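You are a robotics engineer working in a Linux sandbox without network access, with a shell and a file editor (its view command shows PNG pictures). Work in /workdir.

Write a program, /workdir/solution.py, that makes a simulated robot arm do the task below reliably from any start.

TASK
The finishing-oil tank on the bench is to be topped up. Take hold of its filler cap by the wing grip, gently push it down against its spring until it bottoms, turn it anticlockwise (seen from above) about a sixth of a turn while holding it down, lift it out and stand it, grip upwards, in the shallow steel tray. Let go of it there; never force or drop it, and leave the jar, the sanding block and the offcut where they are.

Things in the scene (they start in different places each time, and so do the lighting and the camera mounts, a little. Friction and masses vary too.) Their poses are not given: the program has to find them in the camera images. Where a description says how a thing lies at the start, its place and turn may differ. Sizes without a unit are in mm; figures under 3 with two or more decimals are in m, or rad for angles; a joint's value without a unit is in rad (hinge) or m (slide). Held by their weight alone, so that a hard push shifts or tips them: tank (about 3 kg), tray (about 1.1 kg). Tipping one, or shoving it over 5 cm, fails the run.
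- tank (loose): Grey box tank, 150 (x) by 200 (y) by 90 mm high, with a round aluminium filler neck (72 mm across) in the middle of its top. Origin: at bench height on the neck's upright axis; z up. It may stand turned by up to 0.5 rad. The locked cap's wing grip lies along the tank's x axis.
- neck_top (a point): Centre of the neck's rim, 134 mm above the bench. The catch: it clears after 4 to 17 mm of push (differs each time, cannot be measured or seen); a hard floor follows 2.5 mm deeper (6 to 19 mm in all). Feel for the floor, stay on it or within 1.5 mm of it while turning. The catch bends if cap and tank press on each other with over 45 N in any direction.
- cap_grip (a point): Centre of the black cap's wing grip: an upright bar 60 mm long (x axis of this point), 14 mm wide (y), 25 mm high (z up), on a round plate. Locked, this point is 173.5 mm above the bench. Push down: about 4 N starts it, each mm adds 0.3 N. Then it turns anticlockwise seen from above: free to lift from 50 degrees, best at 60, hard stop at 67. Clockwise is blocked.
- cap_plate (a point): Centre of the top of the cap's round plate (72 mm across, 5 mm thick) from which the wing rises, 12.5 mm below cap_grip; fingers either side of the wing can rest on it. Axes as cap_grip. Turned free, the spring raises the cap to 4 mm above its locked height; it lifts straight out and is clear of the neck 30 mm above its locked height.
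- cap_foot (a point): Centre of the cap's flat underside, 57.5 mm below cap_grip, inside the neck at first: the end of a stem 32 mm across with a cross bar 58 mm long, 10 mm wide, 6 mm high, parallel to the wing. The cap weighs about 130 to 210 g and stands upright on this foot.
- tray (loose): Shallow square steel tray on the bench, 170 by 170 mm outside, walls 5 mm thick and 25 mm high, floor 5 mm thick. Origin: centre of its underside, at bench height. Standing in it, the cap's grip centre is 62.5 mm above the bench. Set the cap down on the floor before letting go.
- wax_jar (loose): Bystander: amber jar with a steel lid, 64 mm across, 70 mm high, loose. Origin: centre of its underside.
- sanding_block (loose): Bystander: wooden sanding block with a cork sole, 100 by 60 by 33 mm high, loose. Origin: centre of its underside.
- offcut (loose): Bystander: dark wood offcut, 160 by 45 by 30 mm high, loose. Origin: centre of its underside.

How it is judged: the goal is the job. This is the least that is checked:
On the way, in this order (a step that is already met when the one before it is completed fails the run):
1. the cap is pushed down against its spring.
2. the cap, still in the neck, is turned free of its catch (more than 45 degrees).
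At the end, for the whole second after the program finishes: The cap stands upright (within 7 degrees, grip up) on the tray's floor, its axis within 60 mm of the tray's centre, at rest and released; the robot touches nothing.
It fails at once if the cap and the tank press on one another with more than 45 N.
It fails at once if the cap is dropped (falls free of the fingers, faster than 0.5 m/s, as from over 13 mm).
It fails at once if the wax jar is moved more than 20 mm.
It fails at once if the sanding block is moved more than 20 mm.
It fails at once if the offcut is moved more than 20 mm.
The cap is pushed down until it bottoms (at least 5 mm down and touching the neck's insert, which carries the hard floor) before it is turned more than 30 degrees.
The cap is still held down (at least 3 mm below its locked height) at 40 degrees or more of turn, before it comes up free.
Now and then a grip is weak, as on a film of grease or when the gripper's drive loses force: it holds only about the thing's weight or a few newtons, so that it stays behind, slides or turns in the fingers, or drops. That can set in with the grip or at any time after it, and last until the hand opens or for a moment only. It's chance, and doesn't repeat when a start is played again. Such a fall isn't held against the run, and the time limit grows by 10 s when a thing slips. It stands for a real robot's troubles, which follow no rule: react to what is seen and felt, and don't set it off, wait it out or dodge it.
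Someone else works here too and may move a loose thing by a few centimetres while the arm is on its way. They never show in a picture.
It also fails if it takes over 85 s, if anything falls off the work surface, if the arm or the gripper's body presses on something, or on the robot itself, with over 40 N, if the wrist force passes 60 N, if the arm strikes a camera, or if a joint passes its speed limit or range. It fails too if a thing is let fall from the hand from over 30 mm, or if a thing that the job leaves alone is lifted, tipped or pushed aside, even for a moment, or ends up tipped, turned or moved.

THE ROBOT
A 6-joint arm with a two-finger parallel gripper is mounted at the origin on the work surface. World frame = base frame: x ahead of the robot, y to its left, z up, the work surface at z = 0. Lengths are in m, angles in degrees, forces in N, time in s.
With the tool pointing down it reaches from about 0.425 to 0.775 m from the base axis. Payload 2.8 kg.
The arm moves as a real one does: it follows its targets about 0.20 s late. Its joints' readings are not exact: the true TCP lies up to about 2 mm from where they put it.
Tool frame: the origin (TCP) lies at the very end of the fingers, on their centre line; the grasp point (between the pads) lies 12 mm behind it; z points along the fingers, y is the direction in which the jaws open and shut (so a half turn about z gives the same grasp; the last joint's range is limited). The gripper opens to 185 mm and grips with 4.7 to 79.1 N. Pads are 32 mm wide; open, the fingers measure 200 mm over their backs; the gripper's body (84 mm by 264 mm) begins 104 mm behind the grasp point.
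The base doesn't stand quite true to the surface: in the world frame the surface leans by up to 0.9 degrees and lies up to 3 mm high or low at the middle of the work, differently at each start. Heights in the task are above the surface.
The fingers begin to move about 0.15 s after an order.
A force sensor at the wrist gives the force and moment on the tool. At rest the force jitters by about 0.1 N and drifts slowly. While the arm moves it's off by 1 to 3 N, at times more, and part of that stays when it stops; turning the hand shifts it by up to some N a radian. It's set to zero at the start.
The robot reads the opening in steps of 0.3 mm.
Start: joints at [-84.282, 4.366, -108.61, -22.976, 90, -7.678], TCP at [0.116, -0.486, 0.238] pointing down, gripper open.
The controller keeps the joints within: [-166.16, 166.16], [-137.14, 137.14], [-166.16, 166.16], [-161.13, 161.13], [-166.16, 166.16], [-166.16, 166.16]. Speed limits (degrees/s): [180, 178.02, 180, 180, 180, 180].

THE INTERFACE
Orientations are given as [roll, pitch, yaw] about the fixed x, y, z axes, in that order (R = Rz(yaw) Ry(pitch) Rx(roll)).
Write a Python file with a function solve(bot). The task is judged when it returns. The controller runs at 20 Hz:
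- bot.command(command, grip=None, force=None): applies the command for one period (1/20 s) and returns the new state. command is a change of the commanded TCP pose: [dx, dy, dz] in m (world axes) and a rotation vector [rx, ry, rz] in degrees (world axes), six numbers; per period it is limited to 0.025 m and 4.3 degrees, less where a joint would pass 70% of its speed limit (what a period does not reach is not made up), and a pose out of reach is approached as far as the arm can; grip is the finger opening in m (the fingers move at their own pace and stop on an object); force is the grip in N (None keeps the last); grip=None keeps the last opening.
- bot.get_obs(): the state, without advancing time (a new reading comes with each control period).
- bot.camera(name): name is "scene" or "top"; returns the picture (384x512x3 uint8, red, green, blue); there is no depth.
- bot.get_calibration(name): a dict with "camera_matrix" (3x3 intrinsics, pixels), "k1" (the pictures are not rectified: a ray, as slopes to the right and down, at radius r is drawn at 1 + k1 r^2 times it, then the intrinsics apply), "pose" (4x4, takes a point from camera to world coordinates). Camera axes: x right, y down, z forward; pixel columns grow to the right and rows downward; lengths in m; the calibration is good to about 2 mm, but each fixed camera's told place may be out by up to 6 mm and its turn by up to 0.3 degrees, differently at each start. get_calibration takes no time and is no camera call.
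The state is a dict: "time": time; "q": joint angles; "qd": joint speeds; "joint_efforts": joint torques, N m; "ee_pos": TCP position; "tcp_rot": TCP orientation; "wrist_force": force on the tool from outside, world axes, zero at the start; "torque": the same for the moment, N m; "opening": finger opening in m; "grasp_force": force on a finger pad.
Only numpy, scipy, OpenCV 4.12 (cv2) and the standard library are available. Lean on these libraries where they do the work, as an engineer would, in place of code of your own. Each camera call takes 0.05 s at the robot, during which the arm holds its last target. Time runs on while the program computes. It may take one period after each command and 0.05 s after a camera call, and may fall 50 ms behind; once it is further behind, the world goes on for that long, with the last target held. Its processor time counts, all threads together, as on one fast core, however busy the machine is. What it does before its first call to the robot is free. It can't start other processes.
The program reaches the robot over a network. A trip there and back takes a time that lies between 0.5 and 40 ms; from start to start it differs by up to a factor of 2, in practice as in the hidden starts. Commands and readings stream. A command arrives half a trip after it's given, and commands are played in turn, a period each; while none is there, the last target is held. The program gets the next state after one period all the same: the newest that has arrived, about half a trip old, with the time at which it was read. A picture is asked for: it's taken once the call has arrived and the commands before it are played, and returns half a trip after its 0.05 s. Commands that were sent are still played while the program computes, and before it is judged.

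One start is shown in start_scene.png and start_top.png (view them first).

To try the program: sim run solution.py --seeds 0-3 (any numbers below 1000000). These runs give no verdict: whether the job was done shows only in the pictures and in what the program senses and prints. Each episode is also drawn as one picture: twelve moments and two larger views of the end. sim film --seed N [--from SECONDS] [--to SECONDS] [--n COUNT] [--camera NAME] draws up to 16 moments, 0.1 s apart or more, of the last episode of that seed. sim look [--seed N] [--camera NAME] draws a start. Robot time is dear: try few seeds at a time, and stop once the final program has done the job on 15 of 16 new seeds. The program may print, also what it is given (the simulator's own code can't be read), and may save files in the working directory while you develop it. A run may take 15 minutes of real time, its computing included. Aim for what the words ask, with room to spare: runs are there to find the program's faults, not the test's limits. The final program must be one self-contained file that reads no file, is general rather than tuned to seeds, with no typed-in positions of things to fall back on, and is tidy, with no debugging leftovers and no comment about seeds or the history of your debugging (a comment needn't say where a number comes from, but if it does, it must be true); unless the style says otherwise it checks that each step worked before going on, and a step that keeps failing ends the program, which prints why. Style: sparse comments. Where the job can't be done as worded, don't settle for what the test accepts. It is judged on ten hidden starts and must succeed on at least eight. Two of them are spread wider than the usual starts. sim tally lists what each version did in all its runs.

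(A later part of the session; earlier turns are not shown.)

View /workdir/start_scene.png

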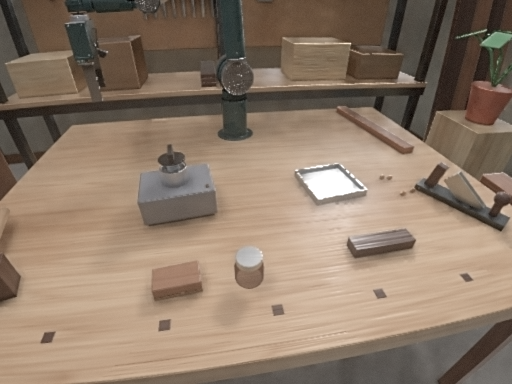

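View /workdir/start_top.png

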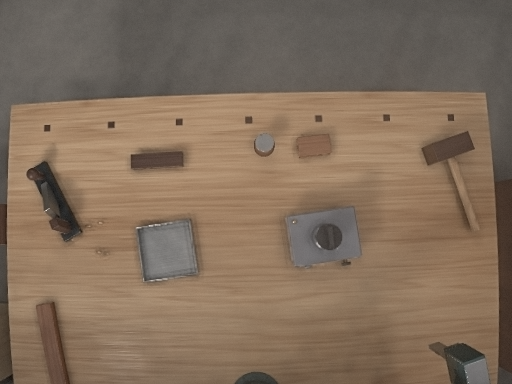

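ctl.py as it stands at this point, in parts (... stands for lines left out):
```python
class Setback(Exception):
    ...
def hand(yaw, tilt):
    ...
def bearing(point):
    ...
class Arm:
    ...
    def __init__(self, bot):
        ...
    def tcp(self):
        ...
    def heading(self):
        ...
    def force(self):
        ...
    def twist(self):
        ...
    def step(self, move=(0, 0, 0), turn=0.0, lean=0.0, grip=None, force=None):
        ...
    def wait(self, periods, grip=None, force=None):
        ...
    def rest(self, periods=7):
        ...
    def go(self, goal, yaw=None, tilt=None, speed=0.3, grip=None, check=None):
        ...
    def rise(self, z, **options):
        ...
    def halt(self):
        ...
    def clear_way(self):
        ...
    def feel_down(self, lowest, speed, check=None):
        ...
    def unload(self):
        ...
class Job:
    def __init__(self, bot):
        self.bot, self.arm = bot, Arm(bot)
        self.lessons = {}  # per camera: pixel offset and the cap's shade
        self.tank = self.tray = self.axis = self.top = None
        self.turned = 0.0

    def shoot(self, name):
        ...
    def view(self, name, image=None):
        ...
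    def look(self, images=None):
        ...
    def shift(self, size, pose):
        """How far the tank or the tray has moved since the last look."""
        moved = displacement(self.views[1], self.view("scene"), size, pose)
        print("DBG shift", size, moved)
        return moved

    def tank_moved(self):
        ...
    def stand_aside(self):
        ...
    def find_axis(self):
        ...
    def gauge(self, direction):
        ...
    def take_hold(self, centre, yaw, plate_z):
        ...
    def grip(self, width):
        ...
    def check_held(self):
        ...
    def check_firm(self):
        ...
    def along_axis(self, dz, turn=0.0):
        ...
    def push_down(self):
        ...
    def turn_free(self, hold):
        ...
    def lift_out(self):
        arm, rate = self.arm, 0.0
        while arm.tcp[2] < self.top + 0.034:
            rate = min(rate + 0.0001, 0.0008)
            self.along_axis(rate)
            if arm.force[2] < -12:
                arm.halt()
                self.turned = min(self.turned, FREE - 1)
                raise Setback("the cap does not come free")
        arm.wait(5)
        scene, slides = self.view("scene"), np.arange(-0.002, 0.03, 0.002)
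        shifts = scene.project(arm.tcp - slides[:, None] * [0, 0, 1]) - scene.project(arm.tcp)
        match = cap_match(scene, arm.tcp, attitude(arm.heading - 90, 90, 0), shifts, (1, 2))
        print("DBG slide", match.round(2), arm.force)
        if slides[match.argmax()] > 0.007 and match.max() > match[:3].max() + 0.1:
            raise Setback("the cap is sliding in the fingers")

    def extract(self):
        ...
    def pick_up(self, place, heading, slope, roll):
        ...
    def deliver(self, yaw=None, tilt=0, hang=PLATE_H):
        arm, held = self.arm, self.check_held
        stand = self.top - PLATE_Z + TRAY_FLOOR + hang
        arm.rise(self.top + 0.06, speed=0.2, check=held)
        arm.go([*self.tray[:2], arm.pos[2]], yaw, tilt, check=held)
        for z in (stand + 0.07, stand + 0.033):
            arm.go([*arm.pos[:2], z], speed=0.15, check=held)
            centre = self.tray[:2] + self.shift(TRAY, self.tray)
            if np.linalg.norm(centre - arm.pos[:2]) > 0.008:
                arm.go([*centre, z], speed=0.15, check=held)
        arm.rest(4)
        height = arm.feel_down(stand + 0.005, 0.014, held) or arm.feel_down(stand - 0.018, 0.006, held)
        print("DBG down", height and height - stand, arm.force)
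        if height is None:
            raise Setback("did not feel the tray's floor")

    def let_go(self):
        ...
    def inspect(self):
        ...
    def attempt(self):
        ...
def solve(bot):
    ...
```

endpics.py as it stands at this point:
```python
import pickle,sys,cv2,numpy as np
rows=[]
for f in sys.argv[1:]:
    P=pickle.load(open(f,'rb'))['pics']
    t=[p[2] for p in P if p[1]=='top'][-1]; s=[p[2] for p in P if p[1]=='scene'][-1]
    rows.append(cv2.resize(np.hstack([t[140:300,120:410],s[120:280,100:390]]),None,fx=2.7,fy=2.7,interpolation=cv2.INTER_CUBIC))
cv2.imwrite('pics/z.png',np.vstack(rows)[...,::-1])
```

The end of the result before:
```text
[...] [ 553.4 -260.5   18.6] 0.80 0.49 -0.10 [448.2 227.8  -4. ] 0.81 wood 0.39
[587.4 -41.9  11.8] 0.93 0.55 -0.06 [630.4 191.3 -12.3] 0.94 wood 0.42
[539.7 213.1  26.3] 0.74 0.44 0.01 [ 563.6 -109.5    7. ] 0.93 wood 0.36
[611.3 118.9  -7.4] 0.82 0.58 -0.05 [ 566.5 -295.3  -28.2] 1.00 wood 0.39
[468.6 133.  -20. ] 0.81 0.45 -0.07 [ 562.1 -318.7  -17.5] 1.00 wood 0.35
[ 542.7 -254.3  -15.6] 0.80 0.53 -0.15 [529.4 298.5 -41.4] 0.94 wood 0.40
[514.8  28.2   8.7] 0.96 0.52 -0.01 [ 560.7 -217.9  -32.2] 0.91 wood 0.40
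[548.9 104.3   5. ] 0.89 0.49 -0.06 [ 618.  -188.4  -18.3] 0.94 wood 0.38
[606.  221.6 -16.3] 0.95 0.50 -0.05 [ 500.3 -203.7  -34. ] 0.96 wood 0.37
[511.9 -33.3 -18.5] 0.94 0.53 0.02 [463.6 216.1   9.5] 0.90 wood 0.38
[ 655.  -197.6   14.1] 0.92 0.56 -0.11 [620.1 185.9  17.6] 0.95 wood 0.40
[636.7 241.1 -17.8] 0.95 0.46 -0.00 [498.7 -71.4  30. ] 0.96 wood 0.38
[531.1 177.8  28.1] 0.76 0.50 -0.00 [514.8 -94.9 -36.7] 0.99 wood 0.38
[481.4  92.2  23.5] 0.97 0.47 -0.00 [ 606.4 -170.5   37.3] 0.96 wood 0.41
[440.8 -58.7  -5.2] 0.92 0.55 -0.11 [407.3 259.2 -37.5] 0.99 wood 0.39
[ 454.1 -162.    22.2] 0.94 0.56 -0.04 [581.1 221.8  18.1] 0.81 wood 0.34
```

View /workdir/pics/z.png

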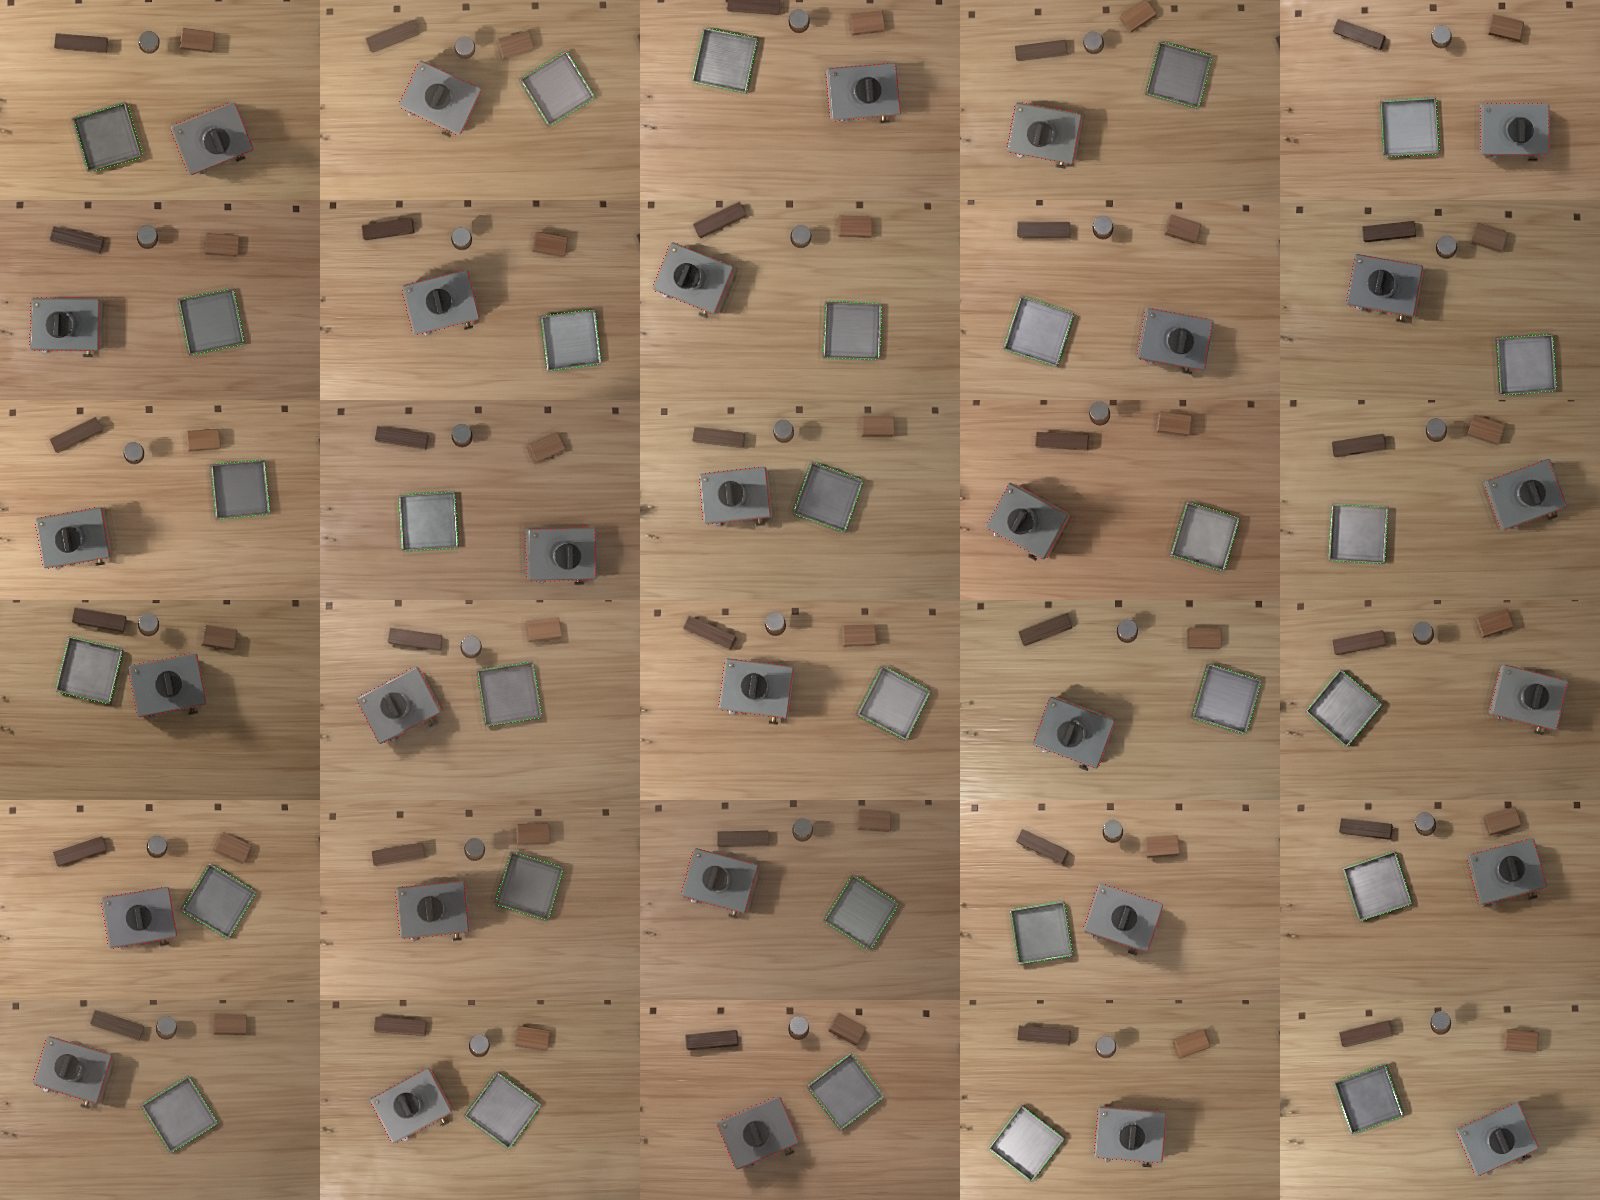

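```bash
cd /workdir; python3 - <<'E'
s=open('ctl.py').read()
def rep(a,b):
    global s
    assert a in s,a
    s=s.replace(a,b)
rep("rate = min(rate + 0.0001, 0.0008)","rate = min(rate + 0.0001, 0.0005 if arm.tcp[2] < self.top + 0.004 else 0.0009)")
rep("arm.force[2] < -12","arm.force[2] < -9")
open('ctl.py','w').write(s)
s='"""Takes the bayonet cap off the oil tank and stands it in the tray."""\n'+open('vis.py').read()+open('cap.py').read()+s
s=''.join(l for l in s.splitlines(True) if 'DBG' not in l)
rep('''        moved = displacement(self.views[1], self.view("scene"), size, pose)
        return moved
''','''        return displacement(self.views[1], self.view("scene"), size, pose)
''')
rep('''        height = arm.feel_down(stand + 0.005, 0.014, held) or arm.feel_down(stand - 0.018, 0.006, held)
        if height is None:''','''        if not (arm.feel_down(stand + 0.005, 0.014, held) or arm.feel_down(stand - 0.018, 0.006, held)):''')
rep("        self.turned = 0.0\n","        self.images = self.views = self.line = None\n        self.turned, self.width = 0.0, WING_W\n")
rep("    pose, and","    pose, and") if False else None
open('solution.py','w').write(s)
E
cat solution.py; awk 'length>120' solution.py
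```

```text
"""Takes the bayonet cap off the oil tank and stands it in the tray."""
import cv2
import numpy as np
from scipy.ndimage import map_coordinates
from scipy.optimize import least_squares
from scipy.spatial.transform import Rotation

TANK = (0.150, 0.200, 0.090)
TRAY = (0.170, 0.170, 0.025)
TRAY_FLOOR = 0.005
NECK_D = PLATE_D = 0.072
PLATE_Z = 0.161  # top of the locked cap's plate above the bench
PLATE_H = 0.045  # top of the plate above the cap's foot
WING_W = 0.014
SPRING_START, SPRING_RATE = 4.0, 300.0
TURN, FREE = 60.0, 54.0
PAD_W, PAD_GIVE = 0.032, 0.0005
LYING, WING_DOWN = 26.0, -49.0  # slopes of the axis of a cap that has fallen over

DT = 0.05
TRAVEL_Z, GAUGE_Z = 0.24, 0.118
LIGHT_GRIP, GRIP = 4.7, 40.0


def wrap(angle, period):
    return (angle + period / 2) % period - period / 2


def cis(deg):
    return np.exp(1j * np.radians(deg))


def rot_z(deg):
    return Rotation.from_euler("z", deg, degrees=True).as_matrix()


class View:
    """One picture with its calibration."""

    def __init__(self, image, cal, offset=(0, 0), black=np.inf):
        self.K, self.k1 = np.array(cal["camera_matrix"], float), cal["k1"]
        self.K[:2, 2] += offset
        self.black = black
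        pose = np.asarray(cal["pose"])
        self.R, self.eye = pose[:3, :3], pose[:3, 3]
        self.rgb = np.asarray(image, np.float32)
        self.light = self.rgb.mean(2)
        self.shade = np.log(self.light + 5)
        self.warmth = (self.rgb[..., 0] - self.rgb[..., 2]) / (self.light + 10)
        x, y = np.meshgrid(np.linspace(0.3, 0.8, 30), np.linspace(-0.45, 0.45, 50))
        bench = np.stack([x, y, 0 * x], -1)
        self.wood = np.median(self.sample(self.warmth, bench))
        self.wood_light = np.median(self.sample(self.light, bench))
        self.grey = np.clip((0.85 - self.warmth / self.wood) / 0.6, 0, 1)

    def project(self, points):
        c = (points - self.eye) @ self.R
        s = c[..., :2] / c[..., 2:]
        s = s * (1 + self.k1 * (s ** 2).sum(-1, keepdims=True))
        return s * np.diag(self.K)[:2] + self.K[:2, 2]

    def at(self, channel, pixels):
        return map_coordinates(channel, [pixels[..., 1], pixels[..., 0]], order=1, mode="nearest")

    def sample(self, channel, points):
        return self.at(channel, self.project(points))


def top_outline(size):
    """Points and directions along the edges of a box's top face, in the box's frame."""
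    points, along = [], []
    for k in (0, 1):
        for side in (-0.5, 0.5):
            for t in np.linspace(-0.43, 0.43, 27):
                points.append(np.array([t, side, 1] if k == 0 else [side, t, 1]) * size)
                along.append(np.eye(3)[k])
    return np.array(points), np.array(along)


def placed(points, pose):
    return points @ rot_z(pose[2]).T + [pose[0], pose[1], 0]


def outward(view, points, along, pose):
    px = view.project(placed(points, pose))
    t = view.project(placed(points + 0.001 * along, pose)) - px
    n = t[:, ::-1] * [1, -1] / np.linalg.norm(t, axis=1, keepdims=True)
    return px, n * np.sign(((px - px.mean(0)) * n).sum(1))[:, None]


def fit_box(view, size, guess, reach, turn):
    """Pose (x, y, yaw) of a grey box near guess, and the share of its outline that was seen."""
    steps = np.arange(-reach, reach + 1e-6, 0.007)
    shifts = np.stack(np.meshgrid(steps, steps, [0]), -1).reshape(-1, 1, 3)
    points, along = top_outline(size)
    best, pose = -np.inf, None
    for yaw in guess[2] + np.arange(-turn, turn + 1, 5):
        trial = np.array([guess[0], guess[1], yaw])
        n = outward(view, points, along, trial)[1][::3]
        px = view.project(placed(points[::3], trial) + shifts)
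        rise = view.at(view.warmth, px + 2 * n) - view.at(view.warmth, px - 2 * n)
        score = np.clip(rise / view.wood, -0.3, 0.5).mean(1)
        if score.max() > best:
            best, pose = score.max(), trial + shifts[score.argmax(), 0]
    for span in (4, 3, 2):
        px, n = outward(view, points, along, pose)
        s = np.arange(-span, span + 0.1, 0.25)
        line = px[:, None] + s[:, None] * n[:, None]
        rise = view.at(view.warmth, line + n[:, None]) - view.at(view.warmth, line - n[:, None])
        seen = rise.max(1) > 0.08 * view.wood
        step = view.at(view.light, line + 0.7 * n[:, None]) / (view.at(view.light, line - 0.7 * n[:, None]) + 1)
        rise = rise / view.wood + np.minimum(np.abs(np.log(step + 0.01)), 0.4) / 2
        if seen.sum() < 15:
            return pose, 0.0
        edge = px + s[rise.argmax(1), None] * n

        def miss(p):
            return ((view.project(placed(points, p)) - edge) * n).sum(1)[seen] + p[3]

        fit = least_squares(lambda p: np.append(miss(p), 2 * p[3]), [*pose, 0], loss="soft_l1", f_scale=0.4,
                            x_scale=[0.001, 0.001, 0.5, 0.5])
        pose = fit.x[:3]
    return pose, (np.abs(miss(fit.x)) < 1).sum() / len(points)


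def disc_mean(image, radius):
    k = cv2.getStructuringElement(cv2.MORPH_ELLIPSE, (2 * radius + 1,) * 2).astype(np.float32)
    return cv2.filter2D(image, -1, k / k.sum())


def survey(top):
    """Fits of the tank and the tray anywhere within reach."""
    cell = 0.004
    x, y = np.meshgrid(np.arange(0.2, 0.95, cell), np.arange(-0.7, 0.7, cell))
    plane = np.stack([x, y, np.full_like(x, 0.05)], -1)
    solid = disc_mean(top.sample(top.grey, plane), int(0.075 / cell))
    score = 2 * solid - disc_mean(top.sample(top.grey, plane), int(0.15 / cell))
    score[np.abs(np.hypot(x, y) - 0.6) > 0.24] = -1
    spots = []
    for _ in range(2):
        i = np.unravel_index(score.argmax(), score.shape)
        spots.append((x[i], y[i], 0))
        score[np.hypot(x - x[i], y - y[i]) < 0.15] = -1
    tanks = [fit_box(top, TANK, s, 0.035, 45) for s in spots]
    k = np.argmax([plate_contrast(top, pose) + seen for pose, seen in tanks])
    return tanks[k], fit_box(top, TRAY, spots[1 - k], 0.035, 45)


def plate_contrast(top, pose):
    a = np.linspace(0, 2 * np.pi, 40, endpoint=False)
    ring = np.stack([np.cos(a), np.sin(a), 0 * a], -1)
    centre = np.array([pose[0], pose[1], PLATE_Z])
    inner, outer = (np.median(top.sample(top.light, centre + r * ring)) for r in (0.027, 0.052))
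    return 1 - inner / outer


def prism(outline, low, high):
    return np.array([[x, y, z] for z in (low, high) for x, y in outline])


CIRCLE = np.array([[cis(a).real, cis(a).imag] for a in range(0, 360, 15)])
SQUARE = np.array([[1, 1], [-1, 1], [-1, -1], [1, -1]])
# Cross bar, stem, plate and wing, about the centre of the plate's top.
CAP = [prism(SQUARE * [0.029, 0.005], -0.045, -0.039), prism(CIRCLE * 0.016, -0.045, -0.005),
       prism(CIRCLE * 0.036, -0.005, 0), prism(SQUARE * [0.030, 0.007], 0, 0.025)]


def attitude(heading, slope, roll):
    """The cap's axis rises by slope towards heading; with no roll the wing is level."""
    return Rotation.from_euler("ZYZ", [heading, 90 - slope, 90 + roll], degrees=True).as_matrix()


def height_at_rest(rotation):
    return -(np.vstack(CAP) @ rotation[2]).min()


def cap_outline(view, place, rotation, parts):
    """The cap's visible outline: pixels, normals, and which of them are black and which outermost."""
    hulls, order = {}, parts[::-1] if (view.eye - place) @ rotation[:, 2] > 0 else parts
    for k in order:
        corners = cv2.convexHull(view.project(CAP[k] @ rotation.T + place).astype(np.float32))[:, 0]
        sides = np.roll(corners, -1, 0) - corners
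        lengths = np.hypot(*sides.T) + 1e-9
        normals = sides[:, ::-1] * [1, -1] / lengths[:, None]
        ends = np.cumsum(lengths)
        s = np.arange(1, ends[-1], 2.0)
        i = np.searchsorted(ends, s)
        px = corners[i] + sides[i] * (1 - (ends[i] - s) / lengths[i])[:, None]
        hulls[k] = px, normals[i], normals, (normals * corners).sum(1)
    out = []
    for rank, k in enumerate(order):
        px, n = hulls[k][:2]
        within = np.array([(px @ hulls[j][2].T - hulls[j][3]).max(1) < 0.3 for j in order])
        shown = ~within[:rank].any(0)
        out.append((px[shown], n[shown], np.full(shown.sum(), k >= 2), ~within[rank + 1:].any(0)[shown]))
    return [np.concatenate(a) for a in zip(*out)]


def cap_match(view, place, rotation, shifts, parts=(0, 1, 2, 3)):
    """How well the picture's edges agree with the cap's outline, for each shift in pixels."""
    px, n, black, outer = cap_outline(view, place, rotation, parts)
    px = px + shifts[:, None]
    rise = view.at(view.shade, px + n) - view.at(view.shade, px - n)
    agree = np.where(black & outer, np.tanh(rise / 0.25), 0.7 * np.tanh(np.abs(rise) / 0.25) - 0.15)
    agree -= black * np.clip(2 * (view.at(view.shade, px - 1.5 * n) - view.black - 0.25), 0, 0.7)
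    return agree.sum(1) / np.sqrt(len(n) * 80)


def learn_cap(view, place, yaw):
    """The pixel offset between the locked cap as felt and as seen, and its shade."""
    steps = np.arange(-8, 8.1, 0.5)
    shifts = np.stack(np.meshgrid(steps, steps), -1).reshape(-1, 2)
    rotation = attitude(yaw - 90, 90, 0)
    shift = shifts[cap_match(view, place, rotation, shifts, (2, 3)).argmax()]
    px, n = cap_outline(view, place, rotation, (2, 3))[:2]
    return shift, np.percentile(view.at(view.shade, px + shift - 1.5 * n), 70)


def dark_spots(top, tank, tray):
    """The likeliest places for the black cap around the way from tank to tray."""
    cell, middle = 0.004, (tank[:2] + tray[:2]) / 2
    x, y = np.meshgrid(*(np.arange(-0.45, 0.45, cell) + m for m in middle))
    plane = np.stack([x, y, np.full_like(x, 0.05)], -1)
    shade = cv2.GaussianBlur(top.sample(top.shade, plane), None, 1)
    around = cv2.morphologyEx(shade, cv2.MORPH_CLOSE, np.ones((23, 23), np.uint8))
    score = disc_mean(np.minimum(around - shade, 0.8) * top.sample(top.grey, plane), 6)
    way = sum(np.hypot(x - p[0], y - p[1]) for p in (tank, tray))
    score[way > np.linalg.norm(tank[:2] - tray[:2]) + 0.36] = 0
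    for _ in range(3):
        i = np.unravel_index(score.argmax(), score.shape)
        yield plane[i]
        score[np.hypot(x - x[i], y - y[i]) < 0.05] = 0


def find_cap(views, tank, tray, bench):
    """Best (score, place of the plate, heading, slope) among the ways the cap can come to rest."""
    def inside(xy, pose, size):
        return (np.abs((xy - pose[:2]) @ rot_z(pose[2])[:2, :2]) < np.array(size[:2]) / 2).all()

    def rate(place, angles, reach, step):
        steps = np.arange(-reach, reach + 1e-6, step)
        places = place + np.stack(np.meshgrid(steps, steps, [0]), -1).reshape(-1, 3)
        rotation = attitude(*angles)
        score = sum(cap_match(v, place, rotation, v.project(places) - v.project(place)) for v in views)
        return score.max() / len(views), places[score.argmax()], angles

    def on_ray(spot, z):
        return spot + (views[0].eye - spot) * (z - spot[2]) / (views[0].eye[2] - spot[2])

    upright = [(h, 90, 0) for h in range(0, 180, 20)]
    fallen = [(h, slope, roll) for h in range(0, 360, 20)
              for slope, roll in ((LYING, -20), (LYING, 20), (WING_DOWN, 0))]
    found = [rate(np.array([*tank[:2], bench + PLATE_Z + lift]), a, 0.004, 0.004)
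             for lift in (0.004, 0.014) for a in upright]
    for spot in dark_spots(views[0], tank, tray):
        high = on_ray(spot, TANK[2] + 0.04)[:2]
        ground = TANK[2] if inside(high, tank, TANK) else TRAY_FLOOR * inside(spot[:2], tray, TRAY)
        if np.linalg.norm(high - tank[:2]) > 0.04:
            found += [rate(on_ray(spot, bench + ground + height_at_rest(attitude(*a))), a, 0.020, 0.004)
                      for a in upright + fallen]
    polished = []
    found.sort(key=lambda f: -f[0])
    for best in sum(([f for f in found if f[2][1] == slope][:3] for slope in (90, LYING, WING_DOWN)), []):
        for size in (1, 1, 0.5):
            for change in np.vstack([np.eye(4), -np.eye(4)]) * size * [0.003, 8, 6, 12]:
                if best[2][1] == 90 and change[2:].any():
                    continue
                trial = rate(best[1] + [0, 0, change[0]], best[2] + change[1:], 0.002, 0.001)
                best = max(best, trial, key=lambda f: f[0])
        polished.append(best)
    return max(polished, key=lambda f: f[0] + 0.03 * (f[2][1] == 90))


def displacement(before, after, size, pose):
    """How far a box has slid between two pictures, by colour, which shadows hardly change."""
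    u = np.linspace(-0.7, 0.7, 36)
    points = placed(np.stack(np.meshgrid(u, u, [1]), -1).reshape(-1, 3) * size, pose)
    was = before.sample(before.warmth, points)
    best = np.zeros(3)
    for step, count in ((0.01, 8), (0.003, 3), (0.001, 2)):
        steps = step * np.arange(-count, count + 1)
        shifts = best + np.stack(np.meshgrid(steps, steps, [0]), -1).reshape(-1, 3)
        change = np.abs(after.sample(after.warmth, points + shifts[:, None]) - was) / before.wood
        best = shifts[np.clip(change, 0.1, 0.6).mean(1).argmin()]
    return best[:2]


class Setback(Exception):
    """A step did not work."""


def hand(yaw, tilt):
    return Rotation.from_euler("xyz", [180, tilt, yaw], degrees=True)


def bearing(point):
    return np.degrees(np.arctan2(point[1], point[0]))


class Arm:
    """Tracks the commanded pose and removes the wrist sensor's offset."""

    def __init__(self, bot):
        self.bot = bot
        self.obs = bot.get_obs()
        self.pos, self.yaw, self.tilt = self.tcp, self.obs["tcp_rot"][2], 0.0
        self.tares = []
        self.rest(0)

    @property
    def tcp(self):
        return np.array(self.obs["ee_pos"])

    @property
    def heading(self):
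        return self.yaw + wrap(self.obs["tcp_rot"][2] - self.yaw, 360)

    @property
    def force(self):
        shift = self.swing * (cis(self.heading) - self.tares[-1][0])
        return self.obs["wrist_force"] - self.zero[:3] - [shift.real, shift.imag, 0]

    @property
    def twist(self):
        return self.obs["torque"][2] - self.zero[3]

    def step(self, move=(0, 0, 0), turn=0.0, lean=0.0, grip=None, force=None):
        change = hand(self.yaw + turn, self.tilt + lean) * hand(self.yaw, self.tilt).inv()
        self.obs = self.bot.command([*move, *change.as_rotvec(degrees=True)], grip, force)
        self.pos, self.yaw, self.tilt = self.pos + move, self.yaw + turn, self.tilt + lean

    def wait(self, periods, grip=None, force=None):
        for _ in range(periods):
            self.step(grip=grip, force=force)

    def rest(self, periods=7):
        """Settles out of contact and zeroes the sensor, part of whose offset turns with the hand."""
        self.wait(periods)
        readings = []
        for _ in range(3):
            self.step()
            readings.append([*self.obs["wrist_force"], self.obs["torque"][2]])
        self.pos, self.yaw, self.zero = self.tcp, self.heading, np.mean(readings, 0)
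        self.tares.append((cis(self.yaw), complex(*self.zero[:2])))
        turns, offsets = (np.array(self.tares) - np.mean(self.tares, 0)).T
        self.swing = np.vdot(turns, offsets) / (np.vdot(turns, turns) + 0.01)

< truncated lines 348-353 >
...es in ((self.pos, self.yaw, self.tilt), (goal, yaw, tilt)))
        length = np.linalg.norm((b - a)[:3] * [1, max(a[0], b[0]), 1])
        seconds = max(1.5 * length / speed, np.sqrt(6 * length), np.abs(b - a)[3:] @ [1 / 52, 1 / 42], 0.15)
        for u in np.linspace(0, 1, int(seconds / DT) + 2)[1:]:
            r, angle, z, w, t = a + (b - a) * u * u * (3 - 2 * u)
            self.step([r * np.cos(angle), r * np.sin(angle), z] - self.pos, w - self.yaw, t - self.tilt, grip)
            if check:
                check()

    def rise(self, z, **options):
        self.go([*self.pos[:2], max(z, self.pos[2])], **options)

    def halt(self):
        """Takes back the part of the command that the arm has yet to follow."""
        for share in (0.5, 1):
            self.step(np.clip(share * (self.tcp - self.pos), -0.014, 0.014))

    def clear_way(self):
        if self.force[2] > 6:
            self.halt()
            raise Setback("the hand met something on the way down")

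    def feel_down(self, lowest, speed, check=None):
        """Lowers until something bears the hand; returns the height of the contact, if any."""
        while self.pos[2] > lowest:
            self.step([0, 0, -speed * DT])
            if check:
                check()
            if self.force[2] > 2.7:
                height = self.tcp[2]
                self.step([0, 0, 0.15 * speed])
                self.wait(5)
                if self.force[2] > 1.3:
                    return height
        return None

    def unload(self):
        """Eases off until the hand no longer presses."""
        for _ in range(50):
            if self.force[2] < 2:
                break
            self.step([0, 0, 0.0006])


class Job:
    def __init__(self, bot):
        self.bot, self.arm = bot, Arm(bot)
        self.lessons = {}  # per camera: pixel offset and the cap's shade
        self.tank = self.tray = self.axis = self.top = None
        self.images = self.views = self.line = None
        self.turned, self.width = 0.0, WING_W

    def shoot(self, name):
        return np.mean([self.bot.camera(name) for _ in range(2)], 0)

    def view(self, name, image=None):
        image = self.shoot(name) if image is None else image
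        return View(image, self.bot.get_calibration(name), *self.lessons.get(name, ()))

    def look(self, images=None):
        """Finds the tank and the tray from above."""
        self.images = images or {name: self.shoot(name) for name in ("top", "scene")}
        self.views = [self.view(*item) for item in self.images.items()]
        top = self.views[0]
        if self.tank is None:
            fits = survey(top)
        else:
            fits = fit_box(top, TANK, self.tank, 0.077, 25), fit_box(top, TRAY, self.tray, 0.077, 25)
        if min(seen for _, seen in fits) < 0.35:
            raise Setback("cannot make out the tank and the tray")
        self.tank, self.tray = (pose for pose, _ in fits)

    def shift(self, size, pose):
        """How far the tank or the tray has moved since the last look."""
        return displacement(self.views[1], self.view("scene"), size, pose)

    def tank_moved(self):
        return np.linalg.norm(self.shift(TANK, self.tank)) > 0.008

    def stand_aside(self):
        arm = self.arm
        if self.tank is None:
            return
        arm.rise(TRAVEL_Z)
        busy = bearing(self.tank), bearing(self.tray)
        angle = min(min(busy) - 40, max(busy) + 40, key=lambda a: abs(a - bearing(arm.pos)))
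        arm.go(rot_z(angle) @ [0.48, 0, TRAVEL_Z], np.clip(arm.yaw, angle - 110, angle + 110), 0, speed=0.45)
        arm.wait(3)

    def find_axis(self):
        """Gauges the neck between the fingers in two directions; the cap is too loose to gauge."""
        arm, centre = self.arm, self.tank[:2]
        yaws = self.tank[2] + np.array([TURN, 0])
        arm.go([*centre, TRAVEL_Z], yaws[0], speed=0.45, grip=0.15)
        arm.go([*centre, PLATE_Z + 0.04])
        arm.rest()
        if self.tank_moved():
            raise Setback("the tank has been moved")
        arm.go([*centre, GAUGE_Z], speed=0.07, check=arm.clear_way)
        if self.tank_moved():
            raise Setback("the tank has been moved")
        across, offsets = [rot_z(yaw)[:2, 1] for yaw in yaws], []
        for yaw, direction in zip(yaws, across):
            arm.go([*centre, GAUGE_Z], yaw, grip=0.115)
            arm.rest()
            offsets.append(self.gauge(direction))
            centre = centre + (offsets[-1] - centre @ direction) * direction
        self.axis = np.linalg.solve(across, offsets)
        arm.go([*self.axis, PLATE_Z + 0.036], speed=0.15)

    def gauge(self, direction):
        """Closes lightly until a finger stops on the neck; returns the axis's place along direction."""
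        arm = self.arm
        width = arm.obs["opening"]
        while arm.obs["grasp_force"] < 2 and width > NECK_D - 0.02:
            width -= 0.002
            arm.step(grip=width, force=LIGHT_GRIP)
        arm.wait(4)
        gap, push = arm.obs["opening"] - NECK_D, arm.force[:2] @ direction
        place = arm.tcp[:2] @ direction + np.sign(push) * (gap / 2 + PAD_GIVE)
        arm.wait(5, grip=0.115)
        if gap < -0.003 or (gap > 0.002 and abs(push) < 2):
            raise Setback("the fingers did not find the neck")
        return place

    def take_hold(self, centre, yaw, plate_z):
        """Rests the fingertips on the plate and grips the wing; returns the plate's height."""
        arm = self.arm
        if np.linalg.norm(arm.pos[:2] - centre) > 0.02:
            arm.go([*centre, TRAVEL_Z], yaw, 0, speed=0.45, grip=0.07)
        arm.go([*centre, plate_z + 0.038], yaw, grip=0.07)
        arm.rest()
        arm.go([*centre, plate_z + 0.011], yaw, speed=0.04, check=arm.clear_way)
        for width in np.arange(0.066, 0.021, -0.004):
            arm.step(grip=width, force=LIGHT_GRIP)
        height = arm.feel_down(plate_z - 0.016, 0.007)
        if height is None:
            raise Setback("the fingertips did not find the cap's plate")
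        arm.wait(7, grip=0.0)
        skew = np.degrees((arm.obs["opening"] - WING_W) / PAD_W)
        if 3 < skew < 25 and abs(arm.twist) > 0.07:
            arm.go(arm.pos, arm.yaw + np.sign(arm.twist) * skew)
            arm.wait(5)
        self.grip(WING_W)
        return height

    def grip(self, width):
        self.width = width
        self.arm.wait(5, force=GRIP)
        self.check_firm()

    def check_held(self):
        if self.arm.obs["opening"] < self.width - 0.005:
            raise Setback("the cap has slipped out of the fingers")

    def check_firm(self):
        self.check_held()
        opening, force = self.arm.obs["opening"], self.arm.obs["grasp_force"]
        if opening > self.width + 0.003 or force < GRIP / 2:
            raise Setback("no firm hold on the cap (%.1f mm, %.0f N)" % (opening * 1000, force))

    def along_axis(self, dz, turn=0.0):
        """One period of motion that keeps to the neck's axis and yields to side loads."""
        arm = self.arm
        side = arm.force[:2]
        self.line = self.line + 2e-5 * (side - np.clip(side, -2, 2))
        arm.step([*(0.1 * (self.line - arm.tcp[:2])), dz], turn)
        self.check_firm()
        if np.linalg.norm(arm.force) > 32:
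            arm.halt()
            raise Setback("the cap binds in the neck")

    def push_down(self):
        """Pushes to the hard floor and returns the force that keeps the cap on it."""
        arm, firm, depth = self.arm, 0, 0.0
        for _ in range(240):
            depth = self.top - arm.tcp[2]
            hold = SPRING_START + SPRING_RATE * depth + 6.5
            short = hold - arm.force[2]
            self.along_axis(-np.clip(3e-5 * short, -0.0002, 0.0002))
            firm = firm + 1 if short < 2 else 0
            if firm >= 6 or depth > 0.024:
                break
        if firm < 6 or depth < 0.0045:
            raise Setback("did not feel the floor (%.1f mm down)" % (depth * 1000))
        return hold

    def turn_free(self, hold):
        arm, floor, rate = self.arm, self.arm.tcp[2], 0.0
        for _ in range(160):
            rate = min(rate + 0.04, 0.9)
            dz = np.clip(1.5e-5 * (arm.force[2] - hold), -0.0002, 0.0002)
            self.along_axis(dz, min(rate, self.tank[2] + TURN - arm.yaw))
            self.turned = arm.heading - self.tank[2]
            if self.turned > TURN - 1:
                return
            if abs(arm.twist) > 0.6 or arm.tcp[2] > floor + 0.0015:
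                break
        arm.step(turn=np.clip(arm.heading - arm.yaw - 1, -4, 0))
        if self.turned < FREE:
            raise Setback("the cap would not turn past %.0f degrees" % self.turned)

    def lift_out(self):
        arm, rate = self.arm, 0.0
        while arm.tcp[2] < self.top + 0.034:
            rate = min(rate + 0.0001, 0.0005 if arm.tcp[2] < self.top + 0.004 else 0.0009)
            self.along_axis(rate)
            if arm.force[2] < -9:
                arm.halt()
                self.turned = min(self.turned, FREE - 1)
                raise Setback("the cap does not come free")
        arm.wait(5)
        scene, slides = self.view("scene"), np.arange(-0.002, 0.03, 0.002)
        shifts = scene.project(arm.tcp - slides[:, None] * [0, 0, 1]) - scene.project(arm.tcp)
        match = cap_match(scene, arm.tcp, attitude(arm.heading - 90, 90, 0), shifts, (1, 2))
        if slides[match.argmax()] > 0.007 and match.max() > match[:3].max() + 0.1:
            raise Setback("the cap is sliding in the fingers")

    def extract(self):
        """Takes the cap from the neck, unlocking it first unless that is done."""
        if self.axis is None:
            self.find_axis()
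        plate_z = PLATE_Z if self.top is None else self.top + 0.004 * (self.turned >= FREE)
        height = self.take_hold(self.axis, self.tank[2] + self.turned, plate_z)
        if self.top is None:
            self.top = height
            place = np.array([*self.axis, height])
            self.lessons = {name: learn_cap(view, place, self.tank[2])
                            for name, view in zip(self.images, self.views)}
            self.look(self.images)
        self.line = self.axis
        if self.turned < FREE:
            self.turn_free(self.push_down())
        self.lift_out()

    def pick_up(self, place, heading, slope, roll):
        """Grips a cap that has fallen; returns the hand's yaw and tilt and its height for setting down."""
        arm = self.arm
        if slope == 90:
            self.take_hold(place[:2], bearing(place) + wrap(heading + 90 - bearing(place), 180), place[2])
            return None, 0, PLATE_H
        cap = attitude(heading, slope, roll)
        yaw = bearing(place) + wrap(heading - bearing(place), 180)
        sign = np.sign(cis(heading - yaw).real)
        tilt = 25 if np.linalg.norm(place[:2] - self.tank[:2]) > 0.2 else 0
        before = hand(yaw, sign * tilt).as_matrix()
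        goal = place - 0.0025 * cap[:, 2] + before @ [-0.005 * sign * (tilt > 0), 0, 0.008]
        arm.go([*goal[:2], TRAVEL_Z], yaw, sign * tilt, speed=0.45, grip=0.105)
        arm.go(goal + [0, 0, 0.07])
        arm.rest()
        arm.go(goal + [0, 0, 0.012], speed=0.06, check=arm.clear_way)
        if arm.feel_down(goal[2], 0.012) is not None:
            arm.rise(arm.pos[2] + 0.002)
        for width in np.arange(0.102, 0.058, -0.003):
            arm.step(grip=width, force=LIGHT_GRIP)
        arm.wait(4, grip=0.0)
        self.grip(PLATE_D)
        # The hand leans away from the tank; a cap on its wing is first turned onto its side.
        final = sign * max(tilt - ((90 if slope > 0 else LYING) - slope), -52)
        away = np.sign(bearing(self.tray) - bearing(self.tank))
        points = (np.vstack(CAP) @ cap.T + place - arm.tcp) @ before
        return bearing(self.tray) - 90 * away * sign, final, -hand(0, final).apply(points)[:, 2].min()

    def deliver(self, yaw=None, tilt=0, hang=PLATE_H):
        arm, held = self.arm, self.check_held
        stand = self.top - PLATE_Z + TRAY_FLOOR + hang
        arm.rise(self.top + 0.06, speed=0.2, check=held)
        arm.go([*self.tray[:2], arm.pos[2]], yaw, tilt, check=held)
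        for z in (stand + 0.07, stand + 0.033):
            arm.go([*arm.pos[:2], z], speed=0.15, check=held)
            centre = self.tray[:2] + self.shift(TRAY, self.tray)
            if np.linalg.norm(centre - arm.pos[:2]) > 0.008:
                arm.go([*centre, z], speed=0.15, check=held)
        arm.rest(4)
        if not (arm.feel_down(stand + 0.005, 0.014, held) or arm.feel_down(stand - 0.018, 0.006, held)):
            raise Setback("did not feel the tray's floor")

    def let_go(self):
        """Opens the hand, first letting something bear the cap if it is still held."""
        arm = self.arm
        holding = arm.obs["grasp_force"] > 0 and arm.obs["opening"] > 0.005
        if holding and arm.force[2] < 1.3:
            arm.feel_down(arm.pos[2] - 0.045, 0.012)
        width = min(max(arm.obs["opening"], WING_W), 0.115)
        arm.wait(6, grip=width + 0.014, force=LIGHT_GRIP)
        arm.unload()
        arm.wait(3, grip=width + 0.035)
        arm.rise(arm.pos[2] + 0.04, speed=0.1)

    def inspect(self):
        """Where the cap is now, as (place, heading, slope, roll)."""
        self.stand_aside()
        self.look()
        score, place, angles = find_cap(self.views, self.tank, self.tray, self.top - PLATE_Z)
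        if score < 0.25:
            raise Setback("cannot see the cap")
        return (place, *angles)

    def attempt(self):
        """Carries on from the present state; true once the cap is seen standing in the tray."""
        in_neck = True
        if self.turned >= FREE:
            place, heading, slope, roll = self.inspect()
            if slope == 90 and np.linalg.norm(place[:2] - self.tray[:2]) < 0.045:
                return True
            in_neck = np.linalg.norm(place[:2] - self.tank[:2]) < 0.015 and place[2] < self.top + 0.01
            if self.axis is not None and np.linalg.norm(self.tank[:2] - self.axis) > 0.015:
                self.axis = None
        elif self.axis is None or self.tank_moved():
            self.axis = None
            self.stand_aside()
            self.look()
        try:
            if in_neck:
                self.extract()
                self.deliver()
            else:
                self.deliver(*self.pick_up(place, heading, slope, roll))
        finally:
            self.let_go()
        return False


def solve(bot):
    job, setbacks, deliveries = Job(bot), 0, 0
    while setbacks < 6 and deliveries < 5:
        try:
            if job.attempt():
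                print("The cap stands in the tray.")
                return
            deliveries, trouble = deliveries + 1, "the cap does not stay upright in the tray"
        except Setback as setback:
            setbacks, trouble = setbacks + 1, str(setback)
            print("%.1f s: %s" % (bot.get_obs()["time"], trouble))
    print("Giving up:", trouble)
```

```bash
cd /workdir; sed -i '/wood_light/d; s/Best (score, place of the plate, heading, slope) among/Best (score, place of the plate, attitude angles) among/' solution.py; sim run solution.py --seeds 200-207
```

```text
seed 200: ran (46.34 s, 1.19 s of it while the program computed)
  peaks (forces smoothed over 0.04 s; joint_speed as a share of its limit): {'wrist_N': 22.67, 'joint_speed': 0.4}
  printed:
    The cap stands in the tray.
seed 201: ran (42.11 s, 1.31 s of it while the program computed)
  peaks (forces smoothed over 0.04 s; joint_speed as a share of its limit): {'wrist_N': 19.91, 'joint_speed': 0.4}
  printed:
    The cap stands in the tray.
seed 202: ran (45.8 s, 1.23 s of it while the program computed)
  peaks (forces smoothed over 0.04 s; joint_speed as a share of its limit): {'wrist_N': 20.34, 'joint_speed': 0.4}
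  printed:
    The cap stands in the tray.
seed 203: ran (53.17 s, 1.23 s of it while the program computed)
  peaks (forces smoothed over 0.04 s; joint_speed as a share of its limit): {'wrist_N': 25.41, 'joint_speed': 0.4}; upsets: ['tray was moved 23 mm at 41.7 s']
  printed:
    20.0 s: no firm hold on the cap (14.0 mm, 5 N)
    The cap stands in the tray.
seed 204: ran (44.94 s, 1.27 s of it while the program computed)
  peaks (forces smoothed over 0.04 s; joint_speed as a share of its limit): {'wrist_N': 19.42, 'joint_speed': 0.4}
  printed:
    The cap stands in the tray.
seed 205: ran (53.05 s, 1.14 s of it while the program computed)
  peaks (forces smoothed over 0.04 s; joint_speed as a share of its limit): {'wrist_N': 21.88, 'joint_speed': 0.4}; upsets: ['tray was moved 21 mm at 40.4 s']
  printed:
    19.5 s: no firm hold on the cap (14.0 mm, 14 N)
    The cap stands in the tray.
seed 206: ran (44.9 s, 1.25 s of it while the program computed)
  peaks (forces smoothed over 0.04 s; joint_speed as a share of its limit): {'wrist_N': 20.03, 'joint_speed': 0.4}; upsets: ['tray was moved 22 mm at 32.9 s']
  printed:
    The cap stands in the tray.
seed 207: ran (45.55 s, 1.14 s of it while the program computed)
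  peaks (forces smoothed over 0.04 s; joint_speed as a share of its limit): {'wrist_N': 19.02, 'joint_speed': 0.4}; upsets: ['tray was moved 16 mm at 31.5 s']
  printed:
    The cap stands in the tray.
seed 200 drawn, picture: /workdir/pics/film_73_200.png
seed 201 drawn, picture: /workdir/pics/film_73_201.png
seed 202 drawn, picture: /workdir/pics/film_73_202.png
seed 203 drawn, picture: /workdir/pics/film_73_203.png
seed 204 drawn, picture: /workdir/pics/film_73_204.png
seed 205 drawn, picture: /workdir/pics/film_73_205.png
seed 206 drawn, picture: /workdir/pics/film_73_206.png
seed 207 drawn, picture: /workdir/pics/film_73_207.png
8 run
```

```bash
cd /workdir; sim run solution.py --seeds 208-215 | grep -v drawn; python3 - <<'E'
import cv2,glob,numpy as np
t=[]
for s in range(200,216):
    im=cv2.imread(glob.glob(f'pics/film_*_{s}.png')[0]); c=im[790:1030,700:1100].copy()
    cv2.putText(c,str(s),(5,20),0,.6,(0,255,255),2); t.append(c)
cv2.imwrite('pics/z.png',np.vstack([np.hstack(t[i:i+4]) for i in range(0,16,4)]))
E
sim tally | tail -20
```

View /workdir/pics/z.png

```text
seed 208: ran (44.66 s, 1.23 s of it while the program computed)
  peaks (forces smoothed over 0.04 s; joint_speed as a share of its limit): {'wrist_N': 20.23, 'joint_speed': 0.4}
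  printed:
    The cap stands in the tray.
seed 209: ran (41.58 s, 1.12 s of it while the program computed)
  peaks (forces smoothed over 0.04 s; joint_speed as a share of its limit): {'wrist_N': 20.37, 'joint_speed': 0.4}
  printed:
    The cap stands in the tray.
seed 210: ran (46.88 s, 1.12 s of it while the program computed)
  peaks (forces smoothed over 0.04 s; joint_speed as a share of its limit): {'wrist_N': 21.95, 'joint_speed': 0.4}; upsets: ['tray was moved 23 mm at 34.5 s']
  printed:
    The cap stands in the tray.
seed 211: ran (45.58 s, 1.03 s of it while the program computed)
  peaks (forces smoothed over 0.04 s; joint_speed as a share of its limit): {'wrist_N': 22.5, 'joint_speed': 0.4}; upsets: ['tray was moved 22 mm at 33.2 s']
  printed:
    The cap stands in the tray.
seed 212: ran (44.13 s, 1.18 s of it while the program computed)
  peaks (forces smoothed over 0.04 s; joint_speed as a share of its limit): {'wrist_N': 19.06, 'joint_speed': 0.4}
  printed:
    The cap stands in the tray.
seed 213: ran (49.18 s, 1.21 s of it while the program computed)
  peaks (forces smoothed over 0.04 s; joint_speed as a share of its limit): {'wrist_N': 20.72, 'joint_speed': 0.4}
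  printed:
    19.2 s: no firm hold on the cap (14.0 mm, 5 N)
    The cap stands in the tray.
seed 214: ran (56.03 s, 1.22 s of it while the program computed)
  peaks (forces smoothed over 0.04 s; joint_speed as a share of its limit): {'wrist_N': 21.03, 'joint_speed': 0.4}; upsets: ['tray was moved 24 mm at 2.4 s']
  printed:
    21.5 s: no firm hold on the cap (14.0 mm, 20 N)
    The cap stands in the tray.
seed 215: ran (47.03 s, 1.14 s of it while the program computed)
  peaks (forces smoothed over 0.04 s; joint_speed as a share of its limit): {'wrist_N': 21.7, 'joint_speed': 0.4}; upsets: ['tray was moved 25 mm at 34.0 s']
  printed:
    The cap stands in the tray.
8 run
version 1, grab.py: 44 runs, on seeds 0-13,100-129; peak wrist force 0 N, highest fall 0 mm, largest shift of a thing to be left alone 0 mm
version 2, exp1.py: 1 runs, on seeds 0; peak wrist force 33 N, highest fall 0 mm, largest shift of a thing to be left alone 0 mm
version 3, exp2.py: 1 runs, on seeds 0; peak wrist force 27 N, highest fall 0 mm, largest shift of a thing to be left alone 0 mm
version 4, dev.py: 4 runs, on seeds 1-4; peak wrist force 26 N, highest fall 0 mm, largest shift of a thing to be left alone 0 mm
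version 5, dev.py: 3 runs, on seeds 5-7; peak wrist force 24 N, highest fall 121 mm, largest shift of a thing to be left alone 0 mm
version 6, dev.py: 6 runs, on seeds 8-13; peak wrist force 24 N, highest fall 0 mm, largest shift of a thing to be left alone 0 mm
version 7, dev.py: 4 runs, on seeds 14-17; peak wrist force 23 N, highest fall 149 mm, largest shift of a thing to be left alone 0 mm
version 8, devA.py: 1 runs, on seeds 18; peak wrist force 23 N, highest fall 9 mm, largest shift of a thing to be left alone 0 mm
version 9, devB.py: 1 runs, on seeds 19; peak wrist force 20 N, highest fall 0 mm, largest shift of a thing to be left alone 0 mm
version 10, solution.py as it stands: 16 runs, on seeds 200-215; peak wrist force 25 N, highest fall 0 mm, largest shift of a thing to be left alone 0 mm
```

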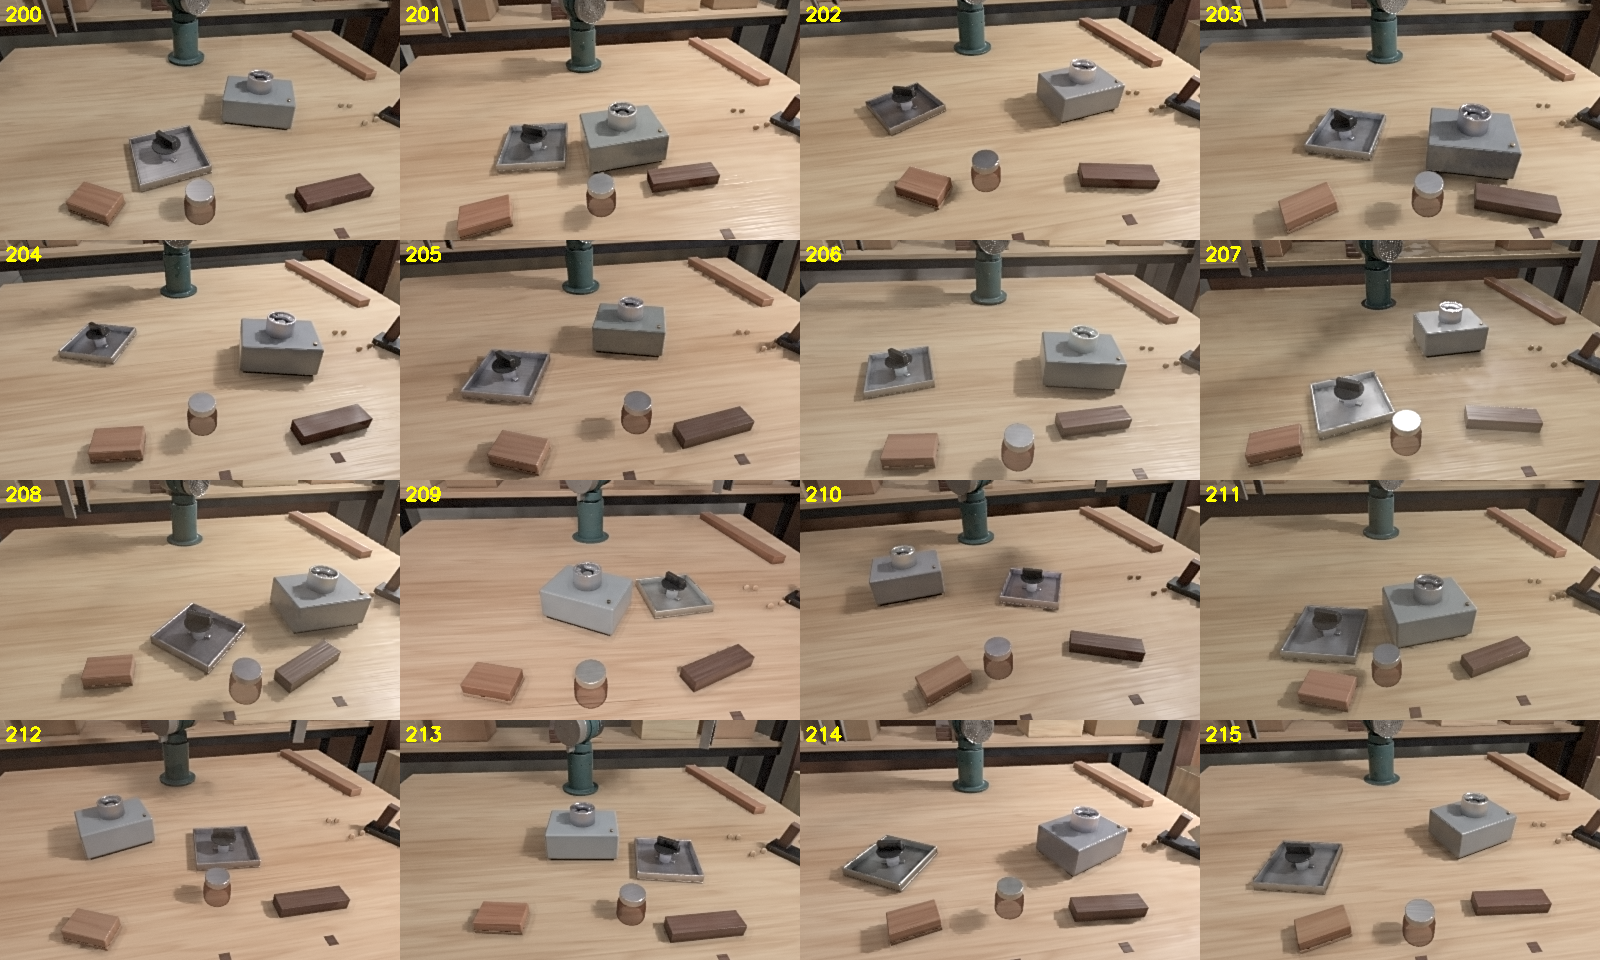

